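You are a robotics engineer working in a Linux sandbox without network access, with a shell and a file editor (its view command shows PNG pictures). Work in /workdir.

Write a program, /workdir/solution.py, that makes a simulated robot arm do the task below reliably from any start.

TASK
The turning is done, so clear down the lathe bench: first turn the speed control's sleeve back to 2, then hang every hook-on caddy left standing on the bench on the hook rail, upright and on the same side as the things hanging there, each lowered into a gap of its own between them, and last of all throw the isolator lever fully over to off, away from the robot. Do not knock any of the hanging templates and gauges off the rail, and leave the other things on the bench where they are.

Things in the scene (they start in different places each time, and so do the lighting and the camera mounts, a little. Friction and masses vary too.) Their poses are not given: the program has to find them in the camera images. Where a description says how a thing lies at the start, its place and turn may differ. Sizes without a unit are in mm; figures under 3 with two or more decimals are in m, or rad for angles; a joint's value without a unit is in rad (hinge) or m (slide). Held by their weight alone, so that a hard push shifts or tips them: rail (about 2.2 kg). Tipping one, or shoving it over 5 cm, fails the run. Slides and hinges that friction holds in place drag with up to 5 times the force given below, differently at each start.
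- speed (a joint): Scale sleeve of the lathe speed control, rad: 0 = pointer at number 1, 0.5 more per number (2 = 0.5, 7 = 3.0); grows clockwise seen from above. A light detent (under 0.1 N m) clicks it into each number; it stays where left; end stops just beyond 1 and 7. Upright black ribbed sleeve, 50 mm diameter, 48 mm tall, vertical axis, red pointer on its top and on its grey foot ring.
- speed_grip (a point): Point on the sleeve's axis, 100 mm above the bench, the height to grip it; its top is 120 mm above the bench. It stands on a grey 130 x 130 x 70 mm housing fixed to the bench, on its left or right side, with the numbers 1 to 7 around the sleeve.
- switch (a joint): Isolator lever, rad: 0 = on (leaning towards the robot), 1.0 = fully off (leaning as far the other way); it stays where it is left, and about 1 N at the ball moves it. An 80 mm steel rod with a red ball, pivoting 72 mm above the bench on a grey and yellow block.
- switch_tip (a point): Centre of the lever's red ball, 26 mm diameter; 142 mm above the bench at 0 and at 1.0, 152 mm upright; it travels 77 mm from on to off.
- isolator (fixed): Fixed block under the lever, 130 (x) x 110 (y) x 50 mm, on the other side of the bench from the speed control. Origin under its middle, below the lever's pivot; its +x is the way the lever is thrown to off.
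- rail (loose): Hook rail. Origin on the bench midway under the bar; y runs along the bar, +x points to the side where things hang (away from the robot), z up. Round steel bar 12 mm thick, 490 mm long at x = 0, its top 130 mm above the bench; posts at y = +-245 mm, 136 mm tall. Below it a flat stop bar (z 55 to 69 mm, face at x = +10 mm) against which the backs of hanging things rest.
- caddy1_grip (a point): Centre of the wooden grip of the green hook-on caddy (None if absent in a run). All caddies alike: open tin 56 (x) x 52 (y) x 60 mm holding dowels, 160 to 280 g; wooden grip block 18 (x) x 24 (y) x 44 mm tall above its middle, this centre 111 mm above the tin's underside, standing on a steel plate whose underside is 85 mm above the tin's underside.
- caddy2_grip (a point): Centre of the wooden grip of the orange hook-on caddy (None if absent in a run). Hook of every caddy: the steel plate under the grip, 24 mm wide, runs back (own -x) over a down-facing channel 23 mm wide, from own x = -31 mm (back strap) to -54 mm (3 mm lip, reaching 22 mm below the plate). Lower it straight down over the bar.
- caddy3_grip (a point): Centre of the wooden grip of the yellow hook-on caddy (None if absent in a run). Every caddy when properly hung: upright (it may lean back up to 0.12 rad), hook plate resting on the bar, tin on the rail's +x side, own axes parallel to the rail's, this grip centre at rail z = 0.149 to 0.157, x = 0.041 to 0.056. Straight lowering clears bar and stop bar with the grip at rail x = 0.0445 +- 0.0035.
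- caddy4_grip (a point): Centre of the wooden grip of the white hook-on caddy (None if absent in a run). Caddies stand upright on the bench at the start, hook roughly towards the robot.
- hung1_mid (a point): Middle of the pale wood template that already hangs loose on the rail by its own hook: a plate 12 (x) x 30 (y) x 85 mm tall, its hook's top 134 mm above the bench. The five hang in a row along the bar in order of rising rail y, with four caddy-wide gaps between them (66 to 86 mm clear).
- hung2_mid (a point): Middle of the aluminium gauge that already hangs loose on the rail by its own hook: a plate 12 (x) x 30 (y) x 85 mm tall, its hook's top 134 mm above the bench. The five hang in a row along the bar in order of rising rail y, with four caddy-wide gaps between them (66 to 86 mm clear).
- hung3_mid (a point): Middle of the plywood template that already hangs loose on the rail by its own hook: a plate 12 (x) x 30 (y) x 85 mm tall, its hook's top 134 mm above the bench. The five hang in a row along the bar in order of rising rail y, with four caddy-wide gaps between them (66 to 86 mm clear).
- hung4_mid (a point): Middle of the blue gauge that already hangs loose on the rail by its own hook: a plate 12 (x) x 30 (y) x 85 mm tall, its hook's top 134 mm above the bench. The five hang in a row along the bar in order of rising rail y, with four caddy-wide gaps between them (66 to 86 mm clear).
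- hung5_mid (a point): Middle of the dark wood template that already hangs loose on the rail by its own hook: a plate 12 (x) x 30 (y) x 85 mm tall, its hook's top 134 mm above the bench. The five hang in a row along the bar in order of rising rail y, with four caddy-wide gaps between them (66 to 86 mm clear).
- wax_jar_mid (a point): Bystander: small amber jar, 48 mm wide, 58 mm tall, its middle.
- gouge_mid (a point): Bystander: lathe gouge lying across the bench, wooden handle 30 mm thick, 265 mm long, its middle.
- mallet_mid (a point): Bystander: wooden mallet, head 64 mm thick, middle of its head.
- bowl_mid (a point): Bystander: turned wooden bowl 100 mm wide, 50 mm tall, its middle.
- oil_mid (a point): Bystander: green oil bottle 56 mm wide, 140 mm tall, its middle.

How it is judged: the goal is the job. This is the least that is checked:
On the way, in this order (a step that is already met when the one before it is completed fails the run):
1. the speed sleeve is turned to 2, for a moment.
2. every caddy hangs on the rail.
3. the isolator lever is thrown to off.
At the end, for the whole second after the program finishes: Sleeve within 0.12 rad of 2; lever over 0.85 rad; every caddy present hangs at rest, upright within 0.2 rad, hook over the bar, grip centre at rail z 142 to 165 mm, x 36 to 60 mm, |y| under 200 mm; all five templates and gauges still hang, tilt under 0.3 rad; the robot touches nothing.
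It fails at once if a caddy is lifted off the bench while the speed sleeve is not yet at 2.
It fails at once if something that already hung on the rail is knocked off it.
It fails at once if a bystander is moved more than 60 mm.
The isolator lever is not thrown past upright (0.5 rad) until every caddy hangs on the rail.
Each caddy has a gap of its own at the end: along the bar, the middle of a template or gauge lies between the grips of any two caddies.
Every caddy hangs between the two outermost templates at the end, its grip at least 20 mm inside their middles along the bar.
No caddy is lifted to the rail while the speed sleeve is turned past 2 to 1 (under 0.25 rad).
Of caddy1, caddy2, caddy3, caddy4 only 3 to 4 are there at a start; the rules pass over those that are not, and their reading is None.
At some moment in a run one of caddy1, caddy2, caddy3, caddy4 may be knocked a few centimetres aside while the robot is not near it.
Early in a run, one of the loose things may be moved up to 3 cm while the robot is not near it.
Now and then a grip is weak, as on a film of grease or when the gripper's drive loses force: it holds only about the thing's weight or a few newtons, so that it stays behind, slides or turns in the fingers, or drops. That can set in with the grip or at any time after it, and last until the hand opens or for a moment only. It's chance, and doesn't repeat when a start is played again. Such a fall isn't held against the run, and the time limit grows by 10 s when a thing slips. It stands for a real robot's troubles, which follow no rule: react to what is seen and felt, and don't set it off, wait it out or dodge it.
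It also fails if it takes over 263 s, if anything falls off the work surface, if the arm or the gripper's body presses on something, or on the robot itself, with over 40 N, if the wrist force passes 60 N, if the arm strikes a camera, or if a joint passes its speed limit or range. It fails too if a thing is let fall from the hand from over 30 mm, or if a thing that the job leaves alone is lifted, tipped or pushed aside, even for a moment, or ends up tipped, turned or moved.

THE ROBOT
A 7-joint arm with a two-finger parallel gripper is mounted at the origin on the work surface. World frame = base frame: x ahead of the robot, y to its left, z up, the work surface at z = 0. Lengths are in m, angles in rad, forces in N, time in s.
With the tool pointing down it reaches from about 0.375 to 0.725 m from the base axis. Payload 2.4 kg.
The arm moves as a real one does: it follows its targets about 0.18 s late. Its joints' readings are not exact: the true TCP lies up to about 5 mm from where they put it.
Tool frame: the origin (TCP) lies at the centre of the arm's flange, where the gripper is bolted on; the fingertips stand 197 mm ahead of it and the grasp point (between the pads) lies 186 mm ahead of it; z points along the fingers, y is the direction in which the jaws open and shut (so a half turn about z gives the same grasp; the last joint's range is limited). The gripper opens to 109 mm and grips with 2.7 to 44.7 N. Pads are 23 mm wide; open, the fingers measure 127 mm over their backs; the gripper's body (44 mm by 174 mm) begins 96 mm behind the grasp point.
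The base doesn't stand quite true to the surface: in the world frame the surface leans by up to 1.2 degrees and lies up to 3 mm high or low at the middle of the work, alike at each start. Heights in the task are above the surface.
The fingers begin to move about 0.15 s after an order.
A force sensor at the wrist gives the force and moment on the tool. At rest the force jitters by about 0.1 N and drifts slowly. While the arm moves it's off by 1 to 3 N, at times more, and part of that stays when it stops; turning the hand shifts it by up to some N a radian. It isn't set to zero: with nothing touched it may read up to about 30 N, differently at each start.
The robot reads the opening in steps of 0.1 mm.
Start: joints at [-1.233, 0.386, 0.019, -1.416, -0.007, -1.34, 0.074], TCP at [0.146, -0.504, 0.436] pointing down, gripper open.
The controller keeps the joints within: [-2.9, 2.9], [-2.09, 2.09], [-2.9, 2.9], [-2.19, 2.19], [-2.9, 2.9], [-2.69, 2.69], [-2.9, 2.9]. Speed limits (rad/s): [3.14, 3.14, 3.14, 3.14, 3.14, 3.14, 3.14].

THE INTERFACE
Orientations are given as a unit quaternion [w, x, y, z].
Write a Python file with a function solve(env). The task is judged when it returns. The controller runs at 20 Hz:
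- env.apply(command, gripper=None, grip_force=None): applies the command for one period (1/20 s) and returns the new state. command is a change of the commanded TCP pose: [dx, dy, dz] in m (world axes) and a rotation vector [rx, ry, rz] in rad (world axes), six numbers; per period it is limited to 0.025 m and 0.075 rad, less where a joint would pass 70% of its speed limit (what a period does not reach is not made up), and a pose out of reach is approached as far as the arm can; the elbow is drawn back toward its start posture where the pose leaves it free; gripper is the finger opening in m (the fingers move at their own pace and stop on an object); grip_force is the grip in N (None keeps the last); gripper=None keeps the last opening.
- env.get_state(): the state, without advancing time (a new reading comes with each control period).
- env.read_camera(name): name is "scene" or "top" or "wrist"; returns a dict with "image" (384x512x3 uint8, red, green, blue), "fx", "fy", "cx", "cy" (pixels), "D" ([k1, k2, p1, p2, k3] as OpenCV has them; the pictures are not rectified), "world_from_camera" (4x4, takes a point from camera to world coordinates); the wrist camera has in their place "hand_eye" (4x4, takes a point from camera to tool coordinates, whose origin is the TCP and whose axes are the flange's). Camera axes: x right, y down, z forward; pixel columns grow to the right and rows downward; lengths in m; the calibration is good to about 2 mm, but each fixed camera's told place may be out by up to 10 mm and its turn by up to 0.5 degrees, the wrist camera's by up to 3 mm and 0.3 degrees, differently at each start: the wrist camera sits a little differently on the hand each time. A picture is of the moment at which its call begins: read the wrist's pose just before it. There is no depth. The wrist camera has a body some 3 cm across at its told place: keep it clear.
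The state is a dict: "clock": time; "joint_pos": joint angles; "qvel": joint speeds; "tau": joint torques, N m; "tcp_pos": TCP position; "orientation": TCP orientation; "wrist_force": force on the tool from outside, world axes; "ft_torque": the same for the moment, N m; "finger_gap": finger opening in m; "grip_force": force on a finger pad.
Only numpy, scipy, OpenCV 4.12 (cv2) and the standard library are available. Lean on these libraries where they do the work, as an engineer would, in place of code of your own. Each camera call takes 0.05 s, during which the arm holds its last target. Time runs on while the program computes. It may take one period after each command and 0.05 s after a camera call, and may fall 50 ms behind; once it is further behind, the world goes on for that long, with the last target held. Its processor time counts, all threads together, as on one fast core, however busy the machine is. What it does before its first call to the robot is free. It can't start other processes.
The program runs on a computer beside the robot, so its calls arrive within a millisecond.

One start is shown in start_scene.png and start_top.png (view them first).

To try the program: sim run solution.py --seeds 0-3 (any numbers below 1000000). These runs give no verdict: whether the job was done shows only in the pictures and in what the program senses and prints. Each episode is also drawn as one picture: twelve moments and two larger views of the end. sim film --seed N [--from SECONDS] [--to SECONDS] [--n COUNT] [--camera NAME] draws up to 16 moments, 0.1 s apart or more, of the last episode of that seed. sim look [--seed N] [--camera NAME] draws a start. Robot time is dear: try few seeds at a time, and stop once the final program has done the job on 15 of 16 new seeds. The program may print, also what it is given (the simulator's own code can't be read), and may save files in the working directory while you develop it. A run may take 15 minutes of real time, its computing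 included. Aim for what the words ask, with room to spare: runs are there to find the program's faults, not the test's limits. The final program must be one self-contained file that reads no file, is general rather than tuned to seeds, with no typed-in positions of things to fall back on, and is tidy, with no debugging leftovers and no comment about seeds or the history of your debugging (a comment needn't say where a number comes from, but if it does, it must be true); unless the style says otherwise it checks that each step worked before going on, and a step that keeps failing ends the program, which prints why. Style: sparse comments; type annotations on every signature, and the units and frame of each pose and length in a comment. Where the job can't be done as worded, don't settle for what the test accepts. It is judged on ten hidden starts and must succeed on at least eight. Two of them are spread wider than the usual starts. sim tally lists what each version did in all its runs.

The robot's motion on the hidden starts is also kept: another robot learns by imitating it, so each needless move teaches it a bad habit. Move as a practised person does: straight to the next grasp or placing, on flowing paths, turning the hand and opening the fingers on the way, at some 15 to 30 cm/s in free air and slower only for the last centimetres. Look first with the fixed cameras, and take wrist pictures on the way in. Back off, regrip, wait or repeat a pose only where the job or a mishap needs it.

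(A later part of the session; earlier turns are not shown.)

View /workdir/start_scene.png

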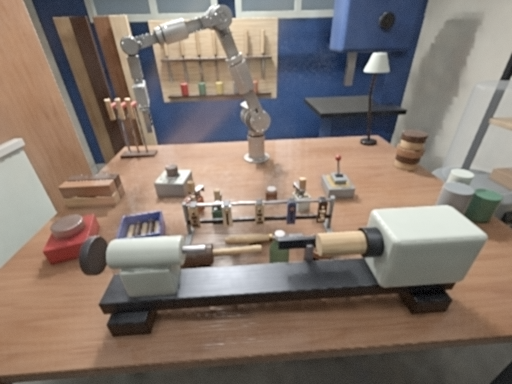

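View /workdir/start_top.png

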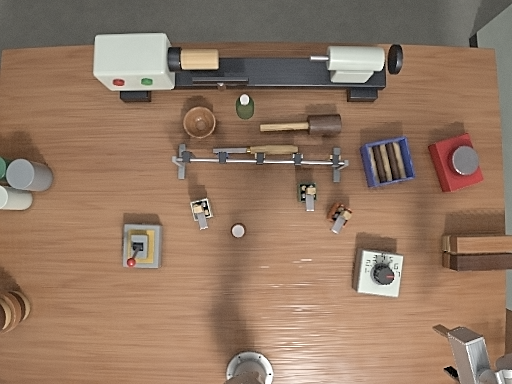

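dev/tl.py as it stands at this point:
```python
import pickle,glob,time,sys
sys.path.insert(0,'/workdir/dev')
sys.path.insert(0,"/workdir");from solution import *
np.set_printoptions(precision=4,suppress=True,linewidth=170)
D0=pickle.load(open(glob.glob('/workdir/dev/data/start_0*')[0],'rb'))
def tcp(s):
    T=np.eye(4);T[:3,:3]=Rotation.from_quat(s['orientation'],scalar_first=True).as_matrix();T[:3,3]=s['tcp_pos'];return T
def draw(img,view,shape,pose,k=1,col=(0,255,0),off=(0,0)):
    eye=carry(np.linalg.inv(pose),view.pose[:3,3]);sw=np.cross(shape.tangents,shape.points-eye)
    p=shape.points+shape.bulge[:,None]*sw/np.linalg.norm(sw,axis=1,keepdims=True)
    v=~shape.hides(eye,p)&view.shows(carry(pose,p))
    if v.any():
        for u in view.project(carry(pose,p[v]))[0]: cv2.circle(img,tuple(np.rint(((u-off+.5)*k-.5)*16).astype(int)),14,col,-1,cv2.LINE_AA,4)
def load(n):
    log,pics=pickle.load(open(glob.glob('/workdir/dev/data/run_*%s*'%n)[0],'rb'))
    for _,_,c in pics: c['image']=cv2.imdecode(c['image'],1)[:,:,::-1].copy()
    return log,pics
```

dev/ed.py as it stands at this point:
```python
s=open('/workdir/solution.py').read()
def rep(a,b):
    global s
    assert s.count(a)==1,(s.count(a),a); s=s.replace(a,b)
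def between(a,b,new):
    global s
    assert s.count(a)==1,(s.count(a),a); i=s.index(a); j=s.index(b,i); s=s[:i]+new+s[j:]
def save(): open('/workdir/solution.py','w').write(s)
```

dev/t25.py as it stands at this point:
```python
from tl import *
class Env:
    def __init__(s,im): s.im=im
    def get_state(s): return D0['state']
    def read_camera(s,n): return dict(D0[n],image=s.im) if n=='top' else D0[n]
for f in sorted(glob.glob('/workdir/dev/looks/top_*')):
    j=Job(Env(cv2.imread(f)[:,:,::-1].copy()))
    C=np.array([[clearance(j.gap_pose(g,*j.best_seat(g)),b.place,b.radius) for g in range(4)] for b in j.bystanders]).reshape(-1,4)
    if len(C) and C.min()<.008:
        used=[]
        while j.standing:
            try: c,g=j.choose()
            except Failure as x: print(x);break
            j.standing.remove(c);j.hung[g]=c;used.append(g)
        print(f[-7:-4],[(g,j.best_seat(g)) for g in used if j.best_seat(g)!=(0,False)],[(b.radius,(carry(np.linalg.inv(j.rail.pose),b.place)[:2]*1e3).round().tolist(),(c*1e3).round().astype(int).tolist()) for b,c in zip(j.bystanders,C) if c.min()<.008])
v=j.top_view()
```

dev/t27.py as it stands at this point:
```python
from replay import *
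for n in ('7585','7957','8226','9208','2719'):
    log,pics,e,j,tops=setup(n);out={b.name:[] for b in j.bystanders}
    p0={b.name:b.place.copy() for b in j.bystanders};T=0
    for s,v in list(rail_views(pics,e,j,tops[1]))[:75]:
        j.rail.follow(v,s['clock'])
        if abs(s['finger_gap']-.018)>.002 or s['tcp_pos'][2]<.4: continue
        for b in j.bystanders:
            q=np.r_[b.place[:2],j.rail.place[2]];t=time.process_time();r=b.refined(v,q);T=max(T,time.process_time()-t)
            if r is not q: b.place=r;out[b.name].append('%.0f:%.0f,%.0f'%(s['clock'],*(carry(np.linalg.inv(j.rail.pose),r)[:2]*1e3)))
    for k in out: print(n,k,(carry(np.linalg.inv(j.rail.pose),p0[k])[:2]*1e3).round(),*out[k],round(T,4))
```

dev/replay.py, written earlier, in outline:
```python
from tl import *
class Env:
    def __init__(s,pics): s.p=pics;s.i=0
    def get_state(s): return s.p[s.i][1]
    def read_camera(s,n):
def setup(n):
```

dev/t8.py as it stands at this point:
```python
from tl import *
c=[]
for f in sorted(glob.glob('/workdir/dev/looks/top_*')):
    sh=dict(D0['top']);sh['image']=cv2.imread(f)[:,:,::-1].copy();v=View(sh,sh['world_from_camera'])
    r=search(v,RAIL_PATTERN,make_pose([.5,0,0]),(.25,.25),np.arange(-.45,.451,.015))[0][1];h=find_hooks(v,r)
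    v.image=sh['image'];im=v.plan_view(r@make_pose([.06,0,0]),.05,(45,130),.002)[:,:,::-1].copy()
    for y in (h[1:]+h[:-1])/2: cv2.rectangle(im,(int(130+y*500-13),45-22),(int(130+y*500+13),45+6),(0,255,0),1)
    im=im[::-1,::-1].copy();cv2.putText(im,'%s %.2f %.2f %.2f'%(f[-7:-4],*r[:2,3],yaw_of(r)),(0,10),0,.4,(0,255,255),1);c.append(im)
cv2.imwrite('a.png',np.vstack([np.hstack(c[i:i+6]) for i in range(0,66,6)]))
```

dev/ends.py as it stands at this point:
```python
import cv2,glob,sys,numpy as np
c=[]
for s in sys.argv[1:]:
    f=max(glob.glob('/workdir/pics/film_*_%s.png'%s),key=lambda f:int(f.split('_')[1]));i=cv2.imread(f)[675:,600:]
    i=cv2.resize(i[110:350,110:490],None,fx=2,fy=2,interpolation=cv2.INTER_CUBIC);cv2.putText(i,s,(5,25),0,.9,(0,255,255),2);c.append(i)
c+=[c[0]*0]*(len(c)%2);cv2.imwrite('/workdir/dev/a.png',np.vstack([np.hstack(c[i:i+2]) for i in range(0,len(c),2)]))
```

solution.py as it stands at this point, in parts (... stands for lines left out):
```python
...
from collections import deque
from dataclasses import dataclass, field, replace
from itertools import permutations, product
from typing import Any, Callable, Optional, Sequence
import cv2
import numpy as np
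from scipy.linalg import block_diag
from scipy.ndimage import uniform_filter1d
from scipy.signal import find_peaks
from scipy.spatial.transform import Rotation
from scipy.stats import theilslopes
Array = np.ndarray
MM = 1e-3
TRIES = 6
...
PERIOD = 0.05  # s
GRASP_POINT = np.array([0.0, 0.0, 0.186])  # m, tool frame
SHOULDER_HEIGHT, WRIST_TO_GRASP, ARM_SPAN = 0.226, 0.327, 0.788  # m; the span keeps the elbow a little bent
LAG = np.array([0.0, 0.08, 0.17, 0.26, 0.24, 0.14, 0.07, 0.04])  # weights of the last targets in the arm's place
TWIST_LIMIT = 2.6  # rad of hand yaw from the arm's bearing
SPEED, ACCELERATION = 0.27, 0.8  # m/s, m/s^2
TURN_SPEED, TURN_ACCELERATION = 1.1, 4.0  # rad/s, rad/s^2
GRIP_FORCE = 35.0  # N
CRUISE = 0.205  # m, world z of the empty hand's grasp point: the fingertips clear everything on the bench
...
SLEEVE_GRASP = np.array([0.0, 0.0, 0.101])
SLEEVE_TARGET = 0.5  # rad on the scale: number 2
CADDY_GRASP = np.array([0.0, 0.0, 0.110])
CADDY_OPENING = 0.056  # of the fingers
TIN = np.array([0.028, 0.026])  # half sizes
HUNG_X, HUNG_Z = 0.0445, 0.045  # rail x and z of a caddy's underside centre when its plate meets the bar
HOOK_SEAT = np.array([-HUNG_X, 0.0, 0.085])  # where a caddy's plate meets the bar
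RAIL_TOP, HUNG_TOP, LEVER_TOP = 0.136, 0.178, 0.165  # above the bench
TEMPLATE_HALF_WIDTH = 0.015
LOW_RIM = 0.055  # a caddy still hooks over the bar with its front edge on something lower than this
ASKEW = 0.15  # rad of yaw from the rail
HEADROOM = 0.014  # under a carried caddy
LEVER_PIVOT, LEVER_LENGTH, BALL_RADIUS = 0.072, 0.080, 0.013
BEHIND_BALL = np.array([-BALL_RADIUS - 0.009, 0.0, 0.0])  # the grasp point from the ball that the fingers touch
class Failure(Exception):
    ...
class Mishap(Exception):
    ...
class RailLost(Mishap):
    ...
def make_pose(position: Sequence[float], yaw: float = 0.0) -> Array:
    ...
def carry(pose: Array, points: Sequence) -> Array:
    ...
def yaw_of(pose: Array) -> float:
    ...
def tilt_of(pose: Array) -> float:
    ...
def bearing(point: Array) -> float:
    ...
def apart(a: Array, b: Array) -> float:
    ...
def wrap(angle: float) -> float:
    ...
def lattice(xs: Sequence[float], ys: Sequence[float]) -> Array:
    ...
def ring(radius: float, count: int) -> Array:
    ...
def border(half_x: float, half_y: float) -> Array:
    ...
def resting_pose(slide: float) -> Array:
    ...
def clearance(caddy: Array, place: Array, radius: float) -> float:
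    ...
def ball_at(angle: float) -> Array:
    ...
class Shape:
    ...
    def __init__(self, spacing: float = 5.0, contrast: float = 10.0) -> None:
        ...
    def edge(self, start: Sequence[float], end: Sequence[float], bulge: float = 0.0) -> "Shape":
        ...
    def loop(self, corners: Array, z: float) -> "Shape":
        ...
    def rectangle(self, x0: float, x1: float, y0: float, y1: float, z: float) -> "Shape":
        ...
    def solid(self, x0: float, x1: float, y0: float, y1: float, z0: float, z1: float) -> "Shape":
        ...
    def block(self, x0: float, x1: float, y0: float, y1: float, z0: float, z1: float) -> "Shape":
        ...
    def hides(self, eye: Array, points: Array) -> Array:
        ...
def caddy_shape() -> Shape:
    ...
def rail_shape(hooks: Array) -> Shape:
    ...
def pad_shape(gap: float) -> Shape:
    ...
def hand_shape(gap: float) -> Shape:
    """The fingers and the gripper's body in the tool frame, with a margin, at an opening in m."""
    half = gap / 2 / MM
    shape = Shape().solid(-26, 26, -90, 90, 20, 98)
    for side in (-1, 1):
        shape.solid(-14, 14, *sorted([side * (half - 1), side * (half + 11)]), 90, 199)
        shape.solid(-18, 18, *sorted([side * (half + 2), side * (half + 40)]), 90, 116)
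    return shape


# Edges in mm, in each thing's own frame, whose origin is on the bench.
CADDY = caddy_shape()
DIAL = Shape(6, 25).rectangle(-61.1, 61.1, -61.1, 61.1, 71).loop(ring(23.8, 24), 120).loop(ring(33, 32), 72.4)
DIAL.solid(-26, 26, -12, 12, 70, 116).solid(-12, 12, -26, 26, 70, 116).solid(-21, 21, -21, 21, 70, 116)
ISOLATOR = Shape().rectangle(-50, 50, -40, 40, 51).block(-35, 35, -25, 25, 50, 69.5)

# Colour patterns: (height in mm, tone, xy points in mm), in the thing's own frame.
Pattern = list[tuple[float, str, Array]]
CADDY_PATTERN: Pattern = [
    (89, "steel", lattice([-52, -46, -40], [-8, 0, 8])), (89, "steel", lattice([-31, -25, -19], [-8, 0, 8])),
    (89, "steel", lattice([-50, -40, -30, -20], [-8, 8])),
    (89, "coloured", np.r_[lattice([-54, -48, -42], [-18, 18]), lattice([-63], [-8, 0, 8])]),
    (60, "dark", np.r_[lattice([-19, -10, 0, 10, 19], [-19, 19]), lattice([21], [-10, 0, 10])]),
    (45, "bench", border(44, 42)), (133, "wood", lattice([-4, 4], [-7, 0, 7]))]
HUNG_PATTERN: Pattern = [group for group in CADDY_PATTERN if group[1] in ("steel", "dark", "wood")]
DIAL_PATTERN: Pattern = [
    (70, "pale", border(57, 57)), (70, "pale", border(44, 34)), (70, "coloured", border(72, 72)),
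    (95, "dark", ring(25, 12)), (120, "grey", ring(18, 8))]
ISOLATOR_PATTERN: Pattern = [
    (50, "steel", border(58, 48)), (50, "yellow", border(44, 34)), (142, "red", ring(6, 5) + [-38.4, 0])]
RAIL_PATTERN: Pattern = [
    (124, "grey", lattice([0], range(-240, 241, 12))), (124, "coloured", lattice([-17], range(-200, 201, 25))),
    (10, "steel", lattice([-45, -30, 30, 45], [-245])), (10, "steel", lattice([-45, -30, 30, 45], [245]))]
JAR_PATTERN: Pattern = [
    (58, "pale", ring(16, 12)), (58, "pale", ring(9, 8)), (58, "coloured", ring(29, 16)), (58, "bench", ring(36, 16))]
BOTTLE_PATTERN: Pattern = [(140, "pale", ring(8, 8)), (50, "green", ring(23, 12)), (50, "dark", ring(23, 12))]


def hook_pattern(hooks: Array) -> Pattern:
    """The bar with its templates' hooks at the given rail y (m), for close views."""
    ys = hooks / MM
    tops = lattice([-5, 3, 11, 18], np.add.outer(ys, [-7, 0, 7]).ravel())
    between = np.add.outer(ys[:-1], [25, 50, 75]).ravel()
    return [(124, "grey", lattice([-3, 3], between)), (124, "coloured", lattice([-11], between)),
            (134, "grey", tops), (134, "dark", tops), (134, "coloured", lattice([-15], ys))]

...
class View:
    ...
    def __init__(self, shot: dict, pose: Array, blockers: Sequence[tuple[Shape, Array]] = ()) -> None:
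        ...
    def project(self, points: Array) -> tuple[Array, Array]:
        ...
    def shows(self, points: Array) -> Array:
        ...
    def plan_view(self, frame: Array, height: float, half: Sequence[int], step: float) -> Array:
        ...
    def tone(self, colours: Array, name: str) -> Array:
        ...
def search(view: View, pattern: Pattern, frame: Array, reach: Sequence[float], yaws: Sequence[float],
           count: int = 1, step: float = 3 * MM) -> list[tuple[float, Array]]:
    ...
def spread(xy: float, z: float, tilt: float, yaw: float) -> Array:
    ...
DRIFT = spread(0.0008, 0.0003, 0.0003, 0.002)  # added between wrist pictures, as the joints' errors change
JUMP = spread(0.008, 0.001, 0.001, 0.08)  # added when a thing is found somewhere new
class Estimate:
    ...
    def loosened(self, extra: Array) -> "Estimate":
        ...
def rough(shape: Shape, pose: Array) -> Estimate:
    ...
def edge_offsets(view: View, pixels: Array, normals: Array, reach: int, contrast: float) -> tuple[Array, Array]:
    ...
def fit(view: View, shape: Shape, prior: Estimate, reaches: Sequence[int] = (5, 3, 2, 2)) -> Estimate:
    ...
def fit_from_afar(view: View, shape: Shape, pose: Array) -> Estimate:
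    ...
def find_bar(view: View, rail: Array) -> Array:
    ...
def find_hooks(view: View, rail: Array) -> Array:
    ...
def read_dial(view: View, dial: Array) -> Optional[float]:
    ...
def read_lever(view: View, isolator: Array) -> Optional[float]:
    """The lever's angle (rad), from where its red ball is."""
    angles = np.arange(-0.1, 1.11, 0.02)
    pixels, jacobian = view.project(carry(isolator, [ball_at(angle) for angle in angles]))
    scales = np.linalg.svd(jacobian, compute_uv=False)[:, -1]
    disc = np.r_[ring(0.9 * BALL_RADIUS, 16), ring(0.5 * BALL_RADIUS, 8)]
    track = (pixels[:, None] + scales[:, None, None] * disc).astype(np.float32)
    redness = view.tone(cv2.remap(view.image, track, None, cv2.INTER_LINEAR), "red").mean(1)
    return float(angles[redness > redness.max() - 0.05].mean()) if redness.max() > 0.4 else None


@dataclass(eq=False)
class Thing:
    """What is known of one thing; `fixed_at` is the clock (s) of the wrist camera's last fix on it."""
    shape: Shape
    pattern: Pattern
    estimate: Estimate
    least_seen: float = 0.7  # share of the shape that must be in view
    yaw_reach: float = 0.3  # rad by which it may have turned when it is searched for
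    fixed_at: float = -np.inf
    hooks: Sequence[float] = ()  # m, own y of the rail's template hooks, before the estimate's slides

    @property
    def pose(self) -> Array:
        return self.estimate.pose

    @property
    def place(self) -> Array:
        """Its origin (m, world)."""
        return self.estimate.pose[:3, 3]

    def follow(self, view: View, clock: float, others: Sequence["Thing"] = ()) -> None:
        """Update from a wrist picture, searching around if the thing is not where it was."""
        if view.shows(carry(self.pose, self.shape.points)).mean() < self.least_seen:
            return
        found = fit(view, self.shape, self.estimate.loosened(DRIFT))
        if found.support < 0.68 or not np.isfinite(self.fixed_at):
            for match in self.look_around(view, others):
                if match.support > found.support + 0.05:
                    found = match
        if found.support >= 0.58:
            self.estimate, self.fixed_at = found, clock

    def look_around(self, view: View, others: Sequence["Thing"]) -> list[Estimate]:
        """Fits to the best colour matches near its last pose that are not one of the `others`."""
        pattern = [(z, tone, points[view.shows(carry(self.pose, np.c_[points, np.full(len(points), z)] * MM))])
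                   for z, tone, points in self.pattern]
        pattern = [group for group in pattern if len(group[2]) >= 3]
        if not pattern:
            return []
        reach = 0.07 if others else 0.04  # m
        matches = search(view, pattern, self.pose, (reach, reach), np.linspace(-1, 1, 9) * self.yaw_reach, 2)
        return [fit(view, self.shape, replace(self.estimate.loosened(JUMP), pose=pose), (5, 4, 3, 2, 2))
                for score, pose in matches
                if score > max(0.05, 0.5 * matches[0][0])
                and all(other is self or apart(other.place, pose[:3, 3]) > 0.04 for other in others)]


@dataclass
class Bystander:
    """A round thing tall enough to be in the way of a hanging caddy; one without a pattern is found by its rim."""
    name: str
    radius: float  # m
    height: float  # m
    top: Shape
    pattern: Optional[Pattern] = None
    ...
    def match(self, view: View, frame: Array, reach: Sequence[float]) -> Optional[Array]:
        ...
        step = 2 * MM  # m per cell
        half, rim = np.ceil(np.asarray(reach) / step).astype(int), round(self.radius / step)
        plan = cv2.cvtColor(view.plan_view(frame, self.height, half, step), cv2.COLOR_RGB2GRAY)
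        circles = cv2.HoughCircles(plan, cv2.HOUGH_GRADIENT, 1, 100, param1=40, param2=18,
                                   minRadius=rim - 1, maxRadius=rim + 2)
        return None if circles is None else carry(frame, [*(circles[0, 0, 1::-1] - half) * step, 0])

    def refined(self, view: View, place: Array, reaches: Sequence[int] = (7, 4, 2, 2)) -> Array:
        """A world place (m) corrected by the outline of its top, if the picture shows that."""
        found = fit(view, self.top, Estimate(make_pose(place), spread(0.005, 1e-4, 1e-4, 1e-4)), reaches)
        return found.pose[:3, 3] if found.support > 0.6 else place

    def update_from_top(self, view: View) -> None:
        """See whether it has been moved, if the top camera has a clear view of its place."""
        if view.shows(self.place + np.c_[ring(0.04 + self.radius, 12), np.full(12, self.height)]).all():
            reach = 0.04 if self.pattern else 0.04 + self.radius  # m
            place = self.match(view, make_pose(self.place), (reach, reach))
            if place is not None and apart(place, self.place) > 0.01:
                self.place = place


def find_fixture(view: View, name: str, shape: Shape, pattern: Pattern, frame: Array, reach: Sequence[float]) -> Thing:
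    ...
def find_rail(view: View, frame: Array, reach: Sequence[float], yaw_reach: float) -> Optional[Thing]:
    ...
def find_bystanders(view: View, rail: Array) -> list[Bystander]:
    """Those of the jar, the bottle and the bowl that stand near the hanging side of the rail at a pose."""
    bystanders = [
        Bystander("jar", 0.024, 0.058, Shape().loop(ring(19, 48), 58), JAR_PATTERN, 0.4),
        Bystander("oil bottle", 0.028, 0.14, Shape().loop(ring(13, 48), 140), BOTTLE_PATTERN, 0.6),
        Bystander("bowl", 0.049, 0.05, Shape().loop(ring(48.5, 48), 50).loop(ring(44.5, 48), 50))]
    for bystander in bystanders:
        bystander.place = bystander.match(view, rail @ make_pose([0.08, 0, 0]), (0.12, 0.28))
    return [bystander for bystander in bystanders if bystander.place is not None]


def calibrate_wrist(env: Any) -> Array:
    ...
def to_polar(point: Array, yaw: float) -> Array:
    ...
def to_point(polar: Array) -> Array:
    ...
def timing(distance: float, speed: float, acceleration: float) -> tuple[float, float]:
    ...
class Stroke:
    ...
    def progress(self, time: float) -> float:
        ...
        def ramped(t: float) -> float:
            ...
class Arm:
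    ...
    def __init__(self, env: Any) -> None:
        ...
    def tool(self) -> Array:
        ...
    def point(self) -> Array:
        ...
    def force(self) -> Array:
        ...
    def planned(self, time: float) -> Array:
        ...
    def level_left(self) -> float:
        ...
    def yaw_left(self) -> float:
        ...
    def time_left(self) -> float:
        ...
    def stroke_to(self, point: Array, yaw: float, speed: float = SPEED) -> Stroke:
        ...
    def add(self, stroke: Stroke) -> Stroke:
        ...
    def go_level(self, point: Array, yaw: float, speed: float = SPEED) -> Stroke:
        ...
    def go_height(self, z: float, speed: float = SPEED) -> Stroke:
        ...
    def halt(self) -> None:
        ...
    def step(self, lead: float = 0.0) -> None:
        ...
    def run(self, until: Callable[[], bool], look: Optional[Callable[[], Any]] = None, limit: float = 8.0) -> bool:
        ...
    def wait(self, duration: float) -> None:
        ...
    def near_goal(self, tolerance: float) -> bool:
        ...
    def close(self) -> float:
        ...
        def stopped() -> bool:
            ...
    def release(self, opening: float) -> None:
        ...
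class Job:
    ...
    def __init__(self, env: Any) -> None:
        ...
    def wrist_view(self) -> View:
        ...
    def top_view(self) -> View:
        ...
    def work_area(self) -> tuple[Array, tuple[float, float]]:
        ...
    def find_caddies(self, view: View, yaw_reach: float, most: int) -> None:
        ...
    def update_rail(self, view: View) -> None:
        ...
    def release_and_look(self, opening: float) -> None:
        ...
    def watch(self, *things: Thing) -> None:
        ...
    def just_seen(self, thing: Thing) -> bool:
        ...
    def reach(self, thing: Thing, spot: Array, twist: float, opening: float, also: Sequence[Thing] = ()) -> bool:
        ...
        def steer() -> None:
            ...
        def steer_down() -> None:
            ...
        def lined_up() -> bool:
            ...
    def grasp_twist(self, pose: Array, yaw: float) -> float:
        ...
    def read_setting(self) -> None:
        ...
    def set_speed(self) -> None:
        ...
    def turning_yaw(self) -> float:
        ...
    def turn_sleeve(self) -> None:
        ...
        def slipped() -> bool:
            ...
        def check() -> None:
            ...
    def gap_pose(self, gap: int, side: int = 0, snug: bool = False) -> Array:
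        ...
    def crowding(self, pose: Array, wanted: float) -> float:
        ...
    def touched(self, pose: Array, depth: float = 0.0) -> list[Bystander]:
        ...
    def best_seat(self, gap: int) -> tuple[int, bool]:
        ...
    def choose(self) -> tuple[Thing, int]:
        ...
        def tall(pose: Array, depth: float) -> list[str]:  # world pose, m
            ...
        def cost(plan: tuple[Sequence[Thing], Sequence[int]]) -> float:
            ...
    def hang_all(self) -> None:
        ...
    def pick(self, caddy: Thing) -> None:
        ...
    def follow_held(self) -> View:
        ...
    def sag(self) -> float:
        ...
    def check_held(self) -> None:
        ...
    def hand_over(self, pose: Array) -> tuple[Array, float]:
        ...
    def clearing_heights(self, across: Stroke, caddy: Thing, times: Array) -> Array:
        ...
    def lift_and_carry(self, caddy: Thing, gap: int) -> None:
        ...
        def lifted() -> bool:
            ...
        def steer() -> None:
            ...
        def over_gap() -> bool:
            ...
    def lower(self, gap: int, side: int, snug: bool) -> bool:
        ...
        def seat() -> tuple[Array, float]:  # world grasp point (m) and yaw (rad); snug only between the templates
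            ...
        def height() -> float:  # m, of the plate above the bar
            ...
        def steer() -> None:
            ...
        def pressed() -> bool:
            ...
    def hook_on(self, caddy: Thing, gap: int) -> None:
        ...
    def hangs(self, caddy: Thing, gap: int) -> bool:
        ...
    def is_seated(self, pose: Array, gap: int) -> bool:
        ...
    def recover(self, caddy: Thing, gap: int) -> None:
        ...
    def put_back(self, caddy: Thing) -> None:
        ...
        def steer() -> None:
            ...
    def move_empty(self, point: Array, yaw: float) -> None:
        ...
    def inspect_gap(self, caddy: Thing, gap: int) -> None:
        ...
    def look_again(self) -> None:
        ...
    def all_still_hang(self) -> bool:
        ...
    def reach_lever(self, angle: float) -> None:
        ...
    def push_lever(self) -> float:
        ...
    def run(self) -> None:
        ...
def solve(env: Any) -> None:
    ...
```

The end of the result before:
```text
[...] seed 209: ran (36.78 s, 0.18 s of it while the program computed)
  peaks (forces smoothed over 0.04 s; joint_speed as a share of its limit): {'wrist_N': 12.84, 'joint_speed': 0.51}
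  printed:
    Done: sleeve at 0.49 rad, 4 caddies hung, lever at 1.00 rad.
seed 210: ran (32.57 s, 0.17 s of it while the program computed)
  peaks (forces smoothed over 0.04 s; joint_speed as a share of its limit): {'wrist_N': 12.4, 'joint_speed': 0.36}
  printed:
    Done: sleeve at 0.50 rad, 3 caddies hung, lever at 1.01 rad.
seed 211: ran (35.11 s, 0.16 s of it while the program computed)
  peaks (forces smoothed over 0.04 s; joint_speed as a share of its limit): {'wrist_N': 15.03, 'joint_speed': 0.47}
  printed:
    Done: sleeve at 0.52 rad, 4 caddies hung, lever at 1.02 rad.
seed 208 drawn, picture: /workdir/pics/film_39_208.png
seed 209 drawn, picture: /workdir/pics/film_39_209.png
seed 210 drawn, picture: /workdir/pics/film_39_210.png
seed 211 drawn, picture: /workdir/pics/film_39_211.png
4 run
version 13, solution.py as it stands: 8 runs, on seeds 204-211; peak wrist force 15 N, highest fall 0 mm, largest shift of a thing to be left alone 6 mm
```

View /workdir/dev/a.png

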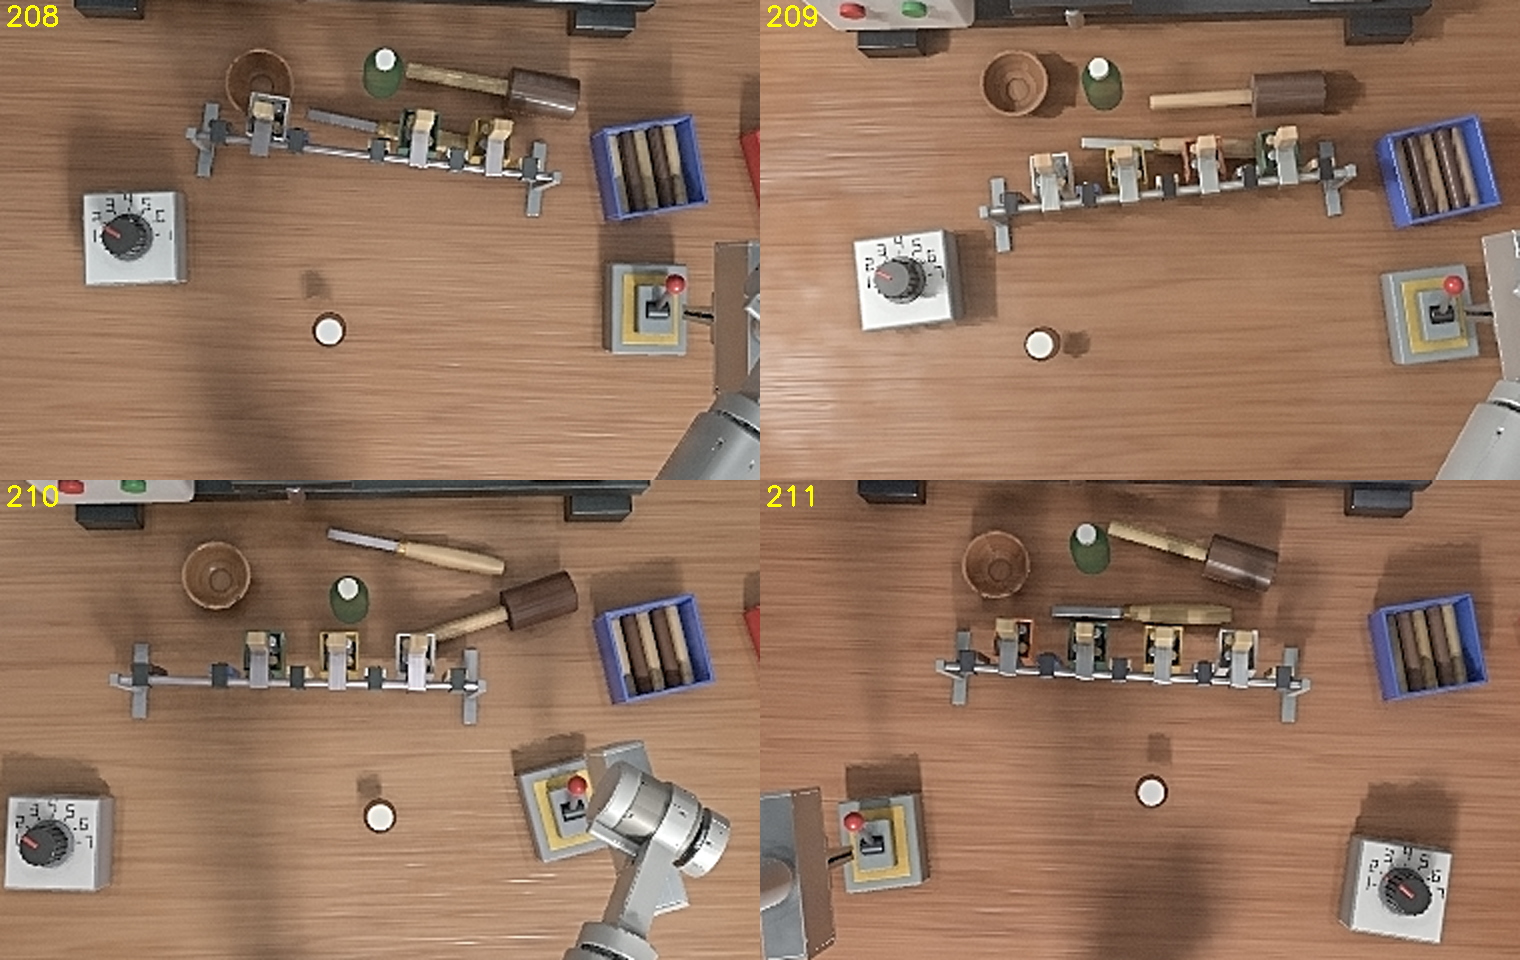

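```bash
cd /workdir; f=$(sim look --seed 208 --camera top | awk '{print $2}'); cp $f dev/looks/top_208.png; cd dev; cat > t31.py <<'E'
from tl import *
c=[]
for f in sorted(glob.glob('/workdir/dev/looks/top_*')):
    p=dict(D0['top'],image=cv2.imread(f)[:,:,::-1].copy());v=View(p,p['world_from_camera']);rail=find_rail(v,make_pose([.5,0,0]),(.25,.25),.45)
    B=[b for b in find_bystanders(v,rail.pose) if b.name=='bowl']
    i=v.plan_view(rail.pose@make_pose([.11,0,0]),.05,(45,95),.003)[::-1,::-1,::-1].copy()
    for b in B:
        q=carry(np.linalg.inv(rail.pose),b.place);cv2.circle(i,(int(round(95-q[1]/.003)),int(round(45-(q[0]-.11)/.003))),3,(0,0,255),-1)
    cv2.putText(i,f[-7:-4],(2,12),0,.45,(0,255,255),1);c.append(i)
c+=[c[0]*0]*(-len(c)%7);cv2.imwrite('a.png',np.vstack([np.hstack(c[i:i+7]) for i in range(0,len(c),7)]))
E
python t31.py
```

View /workdir/dev/a.png

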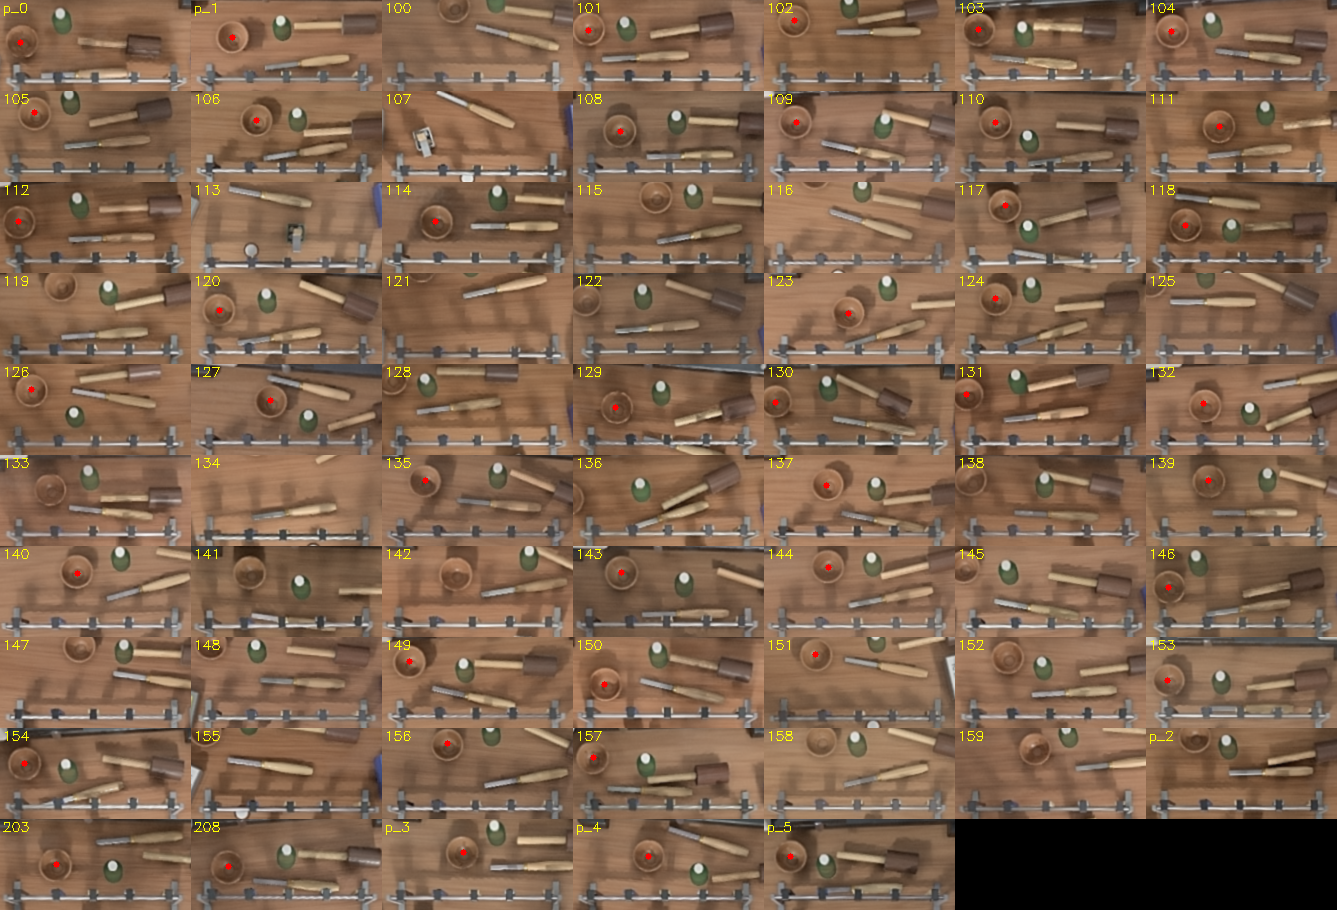

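```bash
cd /workdir/dev; cat > t32.py <<'E'
from tl import *
import solution as S
t0=View.tone
def mk(k,lo,sc):
    def tone(self,c,n):
        if n in('ridge','smooth'):
            light=c.astype(np.float32).sum(-1)/(self.bench_colour.sum()+20)
            r=np.clip((cv2.morphologyEx(light,cv2.MORPH_TOPHAT,np.ones((k,k)))-lo)/sc,0,1)
            return r if n=='ridge' else 1-r
        return t0(self,c,n)
    return tone
D=[]
for f in sorted(glob.glob('/workdir/dev/looks/top_*')):
    p=dict(D0['top'],image=cv2.imread(f)[:,:,::-1].copy());v=View(p,p['world_from_camera']);rail=find_rail(v,make_pose([.5,0,0]),(.25,.25),.45)
    D.append((f[-7:-4],v,rail.pose@make_pose([.08,0,0]),[b.place for b in find_bystanders(v,rail.pose) if b.name=='bowl']))
P=[(50,'ridge',ring(46.5,32)[0:16]),(50,'ridge',ring(46.5,32)[16:]),(50,'smooth',ring(39,24)),(50,'smooth',ring(55,24))]
P2=[(50,'ridge',ring(46.5,48)),(50,'smooth',ring(39,24)),(50,'smooth',ring(55,24))]
for pat in (P,P2):
 for k,lo,sc in ((4,0,.05),(5,0,.05),(5,.01,.05),(5,0,.1),(3,0,.03)):
    View.tone=mk(k,lo,sc);T=[];U=[];sec=[];E=[]
    for n,v,F,B in D:
        r=search(v,pat,F,(.12,.28),[0.],2);sec.append(r[1][0])
        if B and carry(np.linalg.inv(F),B[0])[0]<.115: T.append(r[0][0]);E.append(apart(B[0],r[0][1][:3,3]))
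        else: U.append((n,round(r[0][0],2)))
    print(k,lo,sc,'true min %.2f second max %.2f err %.3f'%(min(T),max(sec),max(E)),[u for u in U if u[1]>max(sec)*.9])
E
python t32.py
```

```text
4 0 0.05 true min 0.24 second max 0.21 err 0.011 [('115', 0.63), ('122', 0.32), ('128', 0.44), ('133', 0.36), ('138', 0.42), ('141', 0.44), ('142', 0.61), ('145', 0.4), ('152', 0.52), ('156', 0.41)]
5 0 0.05 true min 0.31 second max 0.24 err 0.010 [('115', 0.69), ('122', 0.36), ('128', 0.41), ('133', 0.38), ('138', 0.53), ('141', 0.5), ('142', 0.72), ('145', 0.48), ('152', 0.67), ('156', 0.51), ('159', 0.22)]
5 0.01 0.05 true min 0.32 second max 0.22 err 0.011 [('115', 0.75), ('122', 0.34), ('128', 0.46), ('133', 0.39), ('138', 0.57), ('141', 0.52), ('142', 0.79), ('145', 0.46), ('152', 0.7), ('156', 0.57), ('159', 0.24)]
5 0 0.1 true min 0.28 second max 0.19 err 0.011 [('115', 0.8), ('122', 0.33), ('128', 0.45), ('133', 0.3), ('138', 0.59), ('141', 0.48), ('142', 0.74), ('145', 0.36), ('152', 0.64), ('156', 0.52), ('159', 0.22)]
3 0 0.03 true min 0.36 second max 0.18 err 0.011 [('115', 0.86), ('122', 0.4), ('128', 0.49), ('133', 0.39), ('134', 0.18), ('138', 0.74), ('141', 0.66), ('142', 0.81), ('145', 0.6), ('152', 0.84), ('156', 0.67), ('159', 0.2), ('p_2', 0.19)]
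4 0 0.05 true min 0.31 second max 0.35 err 0.225 [('115', 0.63), ('122', 0.42), ('128', 0.53), ('133', 0.45), ('136', 0.32), ('138', 0.49), ('141', 0.49), ('142', 0.61), ('145', 0.49), ('152', 0.57), ('156', 0.43)]
5 0 0.05 true min 0.43 second max 0.36 err 0.010 [('115', 0.69), ('122', 0.49), ('128', 0.54), ('133', 0.5), ('138', 0.58), ('141', 0.57), ('142', 0.76), ('145', 0.61), ('152', 0.7), ('156', 0.52), ('159', 0.39)]
5 0.01 0.05 true min 0.47 second max 0.36 err 0.010 [('115', 0.76), ('122', 0.54), ('128', 0.58), ('133', 0.56), ('138', 0.65), ('141', 0.62), ('142', 0.83), ('145', 0.63), ('152', 0.75), ('156', 0.6), ('159', 0.41)]
5 0 0.1 true min 0.45 second max 0.34 err 0.010 [('115', 0.8), ('122', 0.51), ('128', 0.59), ('133', 0.55), ('138', 0.69), ('141', 0.63), ('142', 0.82), ('145', 0.56), ('152', 0.72), ('156', 0.62), ('159', 0.41)]
3 0 0.03 true min 0.57 second max 0.37 err 0.011 [('107', 0.34), ('115', 0.86), ('122', 0.65), ('128', 0.67), ('133', 0.64), ('138', 0.86), ('141', 0.78), ('142', 0.89), ('145', 0.74), ('152', 0.86), ('156', 0.74), ('159', 0.45), ('p_2', 0.34)]
```

```bash
cd /workdir/dev; python - <<'E'
from ed import *
rep('''        tones = {
''','''
        def ridge() -> Array:  # a thin bright line
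            return cv2.morphologyEx(light, cv2.MORPH_TOPHAT, np.ones((3, 3))) / 0.03

        tones = {
            "ridge": ridge,
            "smooth": lambda: 1 - ridge(),
''')
rep('''(50, "dark", ring(23, 12))]
''','''(50, "dark", ring(23, 12))]
BOWL_PATTERN: Pattern = [
    (50, "ridge", ring(46.5, 32)[:16]), (50, "ridge", ring(46.5, 32)[16:]),
    (50, "smooth", ring(39, 24)), (50, "smooth", ring(55, 24))]
''')
between('    """A round thing tall enough','    def refined(','''    """A round thing tall enough to be in the way of a hanging caddy."""
    name: str
    radius: float  # m
    height: float  # m
    top: Shape
    pattern: Pattern
    least_score: float
    place: Optional[Array] = None  # m, world

    def match(self, view: View, frame: Array, reach: Sequence[float]) -> Optional[Array]:
        """Its world place (m) in a top picture, within `reach` (m) of the origin of a frame on the bench."""
        score, pose = search(view, self.pattern, frame, reach, [0.0])[0]
        return self.refined(view, pose[:3, 3], (2, 1, 1)) if score > self.least_score else None

''')
rep('''            reach = 0.04 if self.pattern else 0.04 + self.radius  # m
            place = self.match(view, make_pose(self.place), (reach, reach))
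''','''            place = self.match(view, make_pose(self.place), (0.04, 0.04))
''')
rep('.loop(ring(44.5, 48), 50))]','.loop(ring(44.5, 48), 50), BOWL_PATTERN, 0.27)]')
save()
E
python t31.py; python t25.py; python t27.py | grep bowl | cut -c1-150
cat > t33.py <<'E'
from replay import *
for n in '8364 2000 2047 6523 9208 7957 3162 8226 7585 2719'.split():
    log,pics,e,j,tops=setup(n);p0=[b.place.copy() for b in j.bystanders];out=[]
    for k in tops[1:7]:
        e.i=k;j.arm.state=pics[k][1];v=j.top_view()
        for b in j.bystanders:b.update_from_top(v)
        out.append([round(apart(b.place,p)*1e3) for b,p in zip(j.bystanders,p0)])
    print(n,[b.name for b in j.bystanders],out)
E
python t33.py; awk 'length>120' ../solution.py
```

View /workdir/dev/a.png

```text
107 [] [(0.024, [-15.0, 30.0], [131, 34, 7, 80])]
108 [] [(0.049, [127.0, 146.0], [237, 134, 40, 6])]
110 [(2, (0, True))] [(0.028, [93.0, 64.0], [164, 60, -5, 47])]
113 [(2, (-1, True))] [(0.024, [40.0, 105.0], [206, 104, 8, 5])]
114 [] [(0.049, [127.0, 122.0], [211, 110, 20, 7])]
117 [(2, (0, True))] [(0.028, [96.0, 64.0], [165, 62, -2, 47])]
118 [(3, (1, False)), (2, (1, True))] [(0.028, [98.0, 32.0], [135, 36, 0, 84]), (0.049, [118.0, 168.0], [252, 151, 41, -3])]
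123 [] [(0.049, [125.0, 36.0], [125, 33, 6, 57])]
126 [] [(0.028, [86.0, 62.0], [163, 60, -13, 45])]
the oil bottle stands in the last gap and is not to be moved
127 [] [(0.028, [74.0, -66.0], [36, -24, 65, 170])]
129 [(3, (-1, False))] [(0.049, [116.0, 154.0], [233, 132, 33, -6])]
132 [] [(0.028, [97.0, -27.0], [77, -1, 33, 136]), (0.049, [119.0, 108.0], [194, 99, 5, 5])]
150 [(3, (1, False))] [(0.049, [104.0, 189.0], [270, 166, 65, -17])]
153 [] [(0.028, [106.0, 59.0], [161, 61, 6, 46])]
155 [] [(0.024, [-8.0, 134.0], [244, 142, 42, 0])]
203 [(2, (-1, False)), (3, (-1, False))] [(0.028, [87.0, -52.0], [49, -11, 49, 152]), (0.049, [107.0, 120.0], [201, 98, 8, -14])]
208 [] [(0.049, [101.0, 174.0], [262, 160, 55, -21])]
p_4 [(1, (1, True))] [(0.028, [80.0, -90.0], [8, 0, 92, 196])]
p_5 [] [(0.028, [101.0, 98.0], [201, 95, 5, 15])]
7585 bowl [148. 165.] 11:151,165 12:151,165 12:151,165 12:151,165 17:151,164 17:151,164 18:151,164 18:151,164 23:151,164 23:152,164 23:152,164 23:151,
7957 bowl [141.  54.] 20:140,59 20:139,58 20:139,59 21:139,58 27:140,59 27:140,59 27:140,59 27:140,59 28:140,58 0.0026
9208 bowl [132. 226.] 12:130,225 12:130,225 13:130,225 13:130,225 13:131,225 13:131,225 18:131,224 18:131,224 19:132,224 0.0022
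2719 bowl [154. 217.] 14:163,209 14:161,219 15:162,219 15:161,218 15:161,218 20:160,214 21:161,214 21:161,214 22:157,215 22:160,214 0.0052
8364 ['jar', 'oil bottle', 'bowl'] [[0, 0, 0], [0, 0, 0], [0, 0, 0], [0, 0, 0], [0, 0, 0], [0, 0, 0]]
2000 ['jar', 'oil bottle', 'bowl'] [[0, 0, 0], [0, 0, 0], [0, 0, 0], [0, 0, 0], [0, 0, 0], [0, 0, 0]]
2047 ['oil bottle', 'bowl'] [[0, 0], [0, 0], [0, 0], [0, 0], [0, 0], [0, 0]]
6523 ['oil bottle', 'bowl'] [[0, 0], [0, 0], [0, 0], [0, 0], [0, 0]]
9208 ['oil bottle', 'bowl'] [[0, 0], [0, 0], [0, 0], [0, 0], [0, 0]]
7957 ['oil bottle', 'bowl'] [[0, 0], [0, 0], [0, 0], [0, 0], [0, 0], [0, 0]]
3162 ['oil bottle'] [[0], [0], [0], [0], [0], [0]]
8226 ['jar'] [[0], [0], [0], [0], [0]]
7585 ['oil bottle', 'bowl'] [[0, 0], [0, 0], [0, 0], [0, 0], [0, 0], [0, 0]]
2719 ['oil bottle', 'bowl'] [[0, 0], [0, 0], [0, 0], [0, 0], [0, 0], [0, 0]]
```

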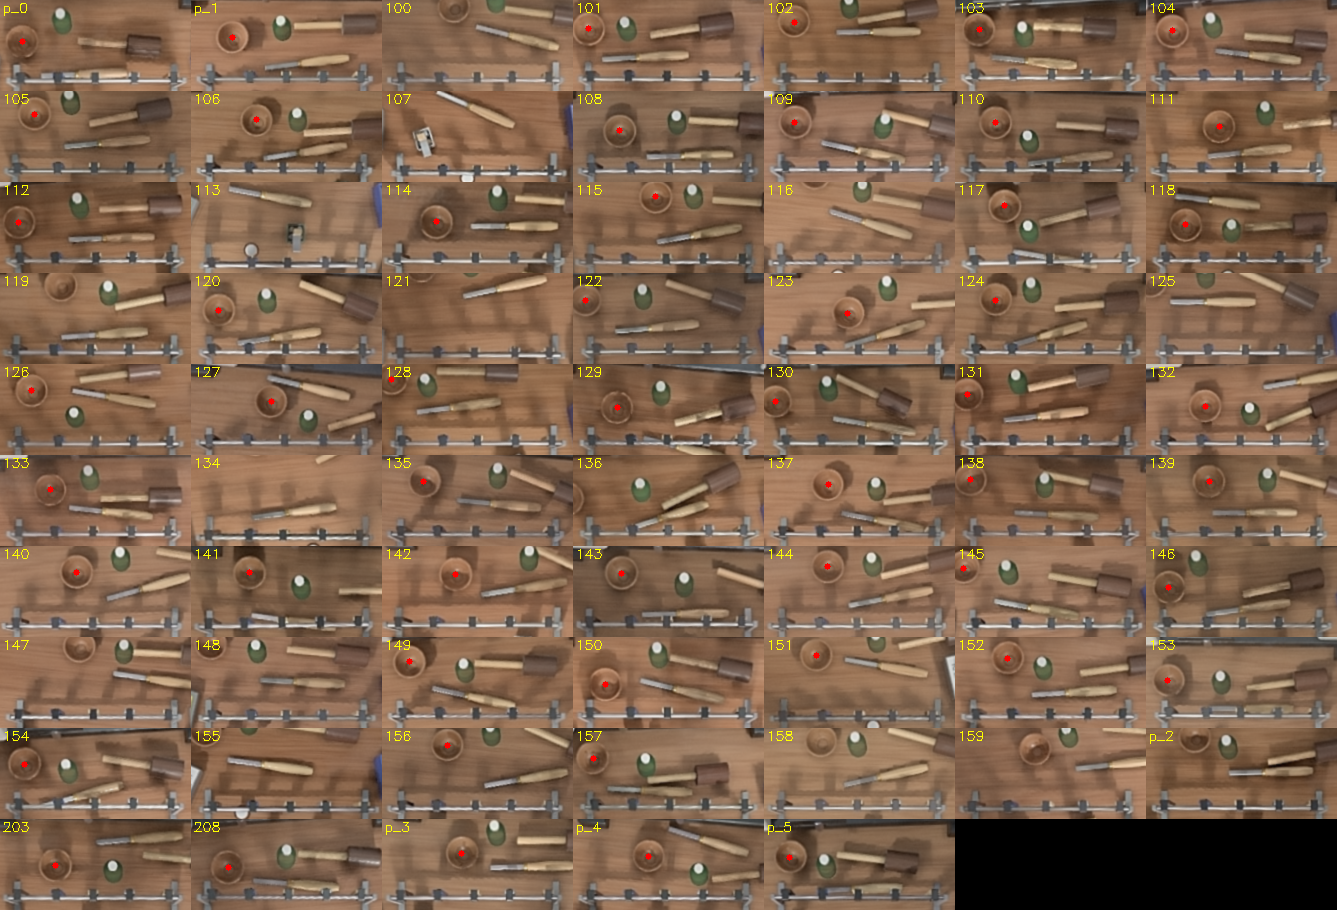

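```bash
cd /workdir; cat > dev/diffs.py <<'E'
import cv2,glob,sys,subprocess,numpy as np
c=[]
for s in sys.argv[1:]:
    a=cv2.imread(subprocess.check_output(['sim','look','--seed',s,'--camera','top'],text=True).split()[1],0)
    f=max(glob.glob('/workdir/pics/film_*_%s.png'%s),key=lambda f:int(f.split('_')[1]));b=cv2.imread(f,0)[675:,600:];a=cv2.resize(a,(600,450),interpolation=cv2.INTER_CUBIC)
    i=cv2.resize(np.dstack([a,b,b])[110:300,170:420],None,fx=3,fy=3,interpolation=cv2.INTER_CUBIC);cv2.putText(i,s,(5,25),0,.9,(0,255,255),2);c.append(i)
c+=[c[0]*0]*(len(c)%2);cv2.imwrite('/workdir/dev/b.png',np.vstack([np.hstack(c[i:i+2]) for i in range(0,len(c),2)]))
E
python dev/diffs.py 208 209 210 211; cd dev; python - <<'E'
from tl import *
c=[]
for f in sorted(glob.glob('/workdir/dev/looks/top_*')):
    p=dict(D0['top'],image=cv2.imread(f)[:,:,::-1].copy());v=View(p,p['world_from_camera']);rail=find_rail(v,make_pose([.5,0,0]),(.25,.25),.45)
    for b in find_bystanders(v,rail.pose):
        q=search(v,b.pattern,rail.pose@make_pose([.08,0,0]),(.12,.28),[0.])[0][1][:3,3]
        if b.name=='bowl' and apart(q,b.place)>.003: print(f[-7:-4],round(apart(q,b.place)*1e3),end='; ')
E
```

View /workdir/dev/b.png

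```text
103 4; 106 3; 115 3; 144 4; 149 4;
```

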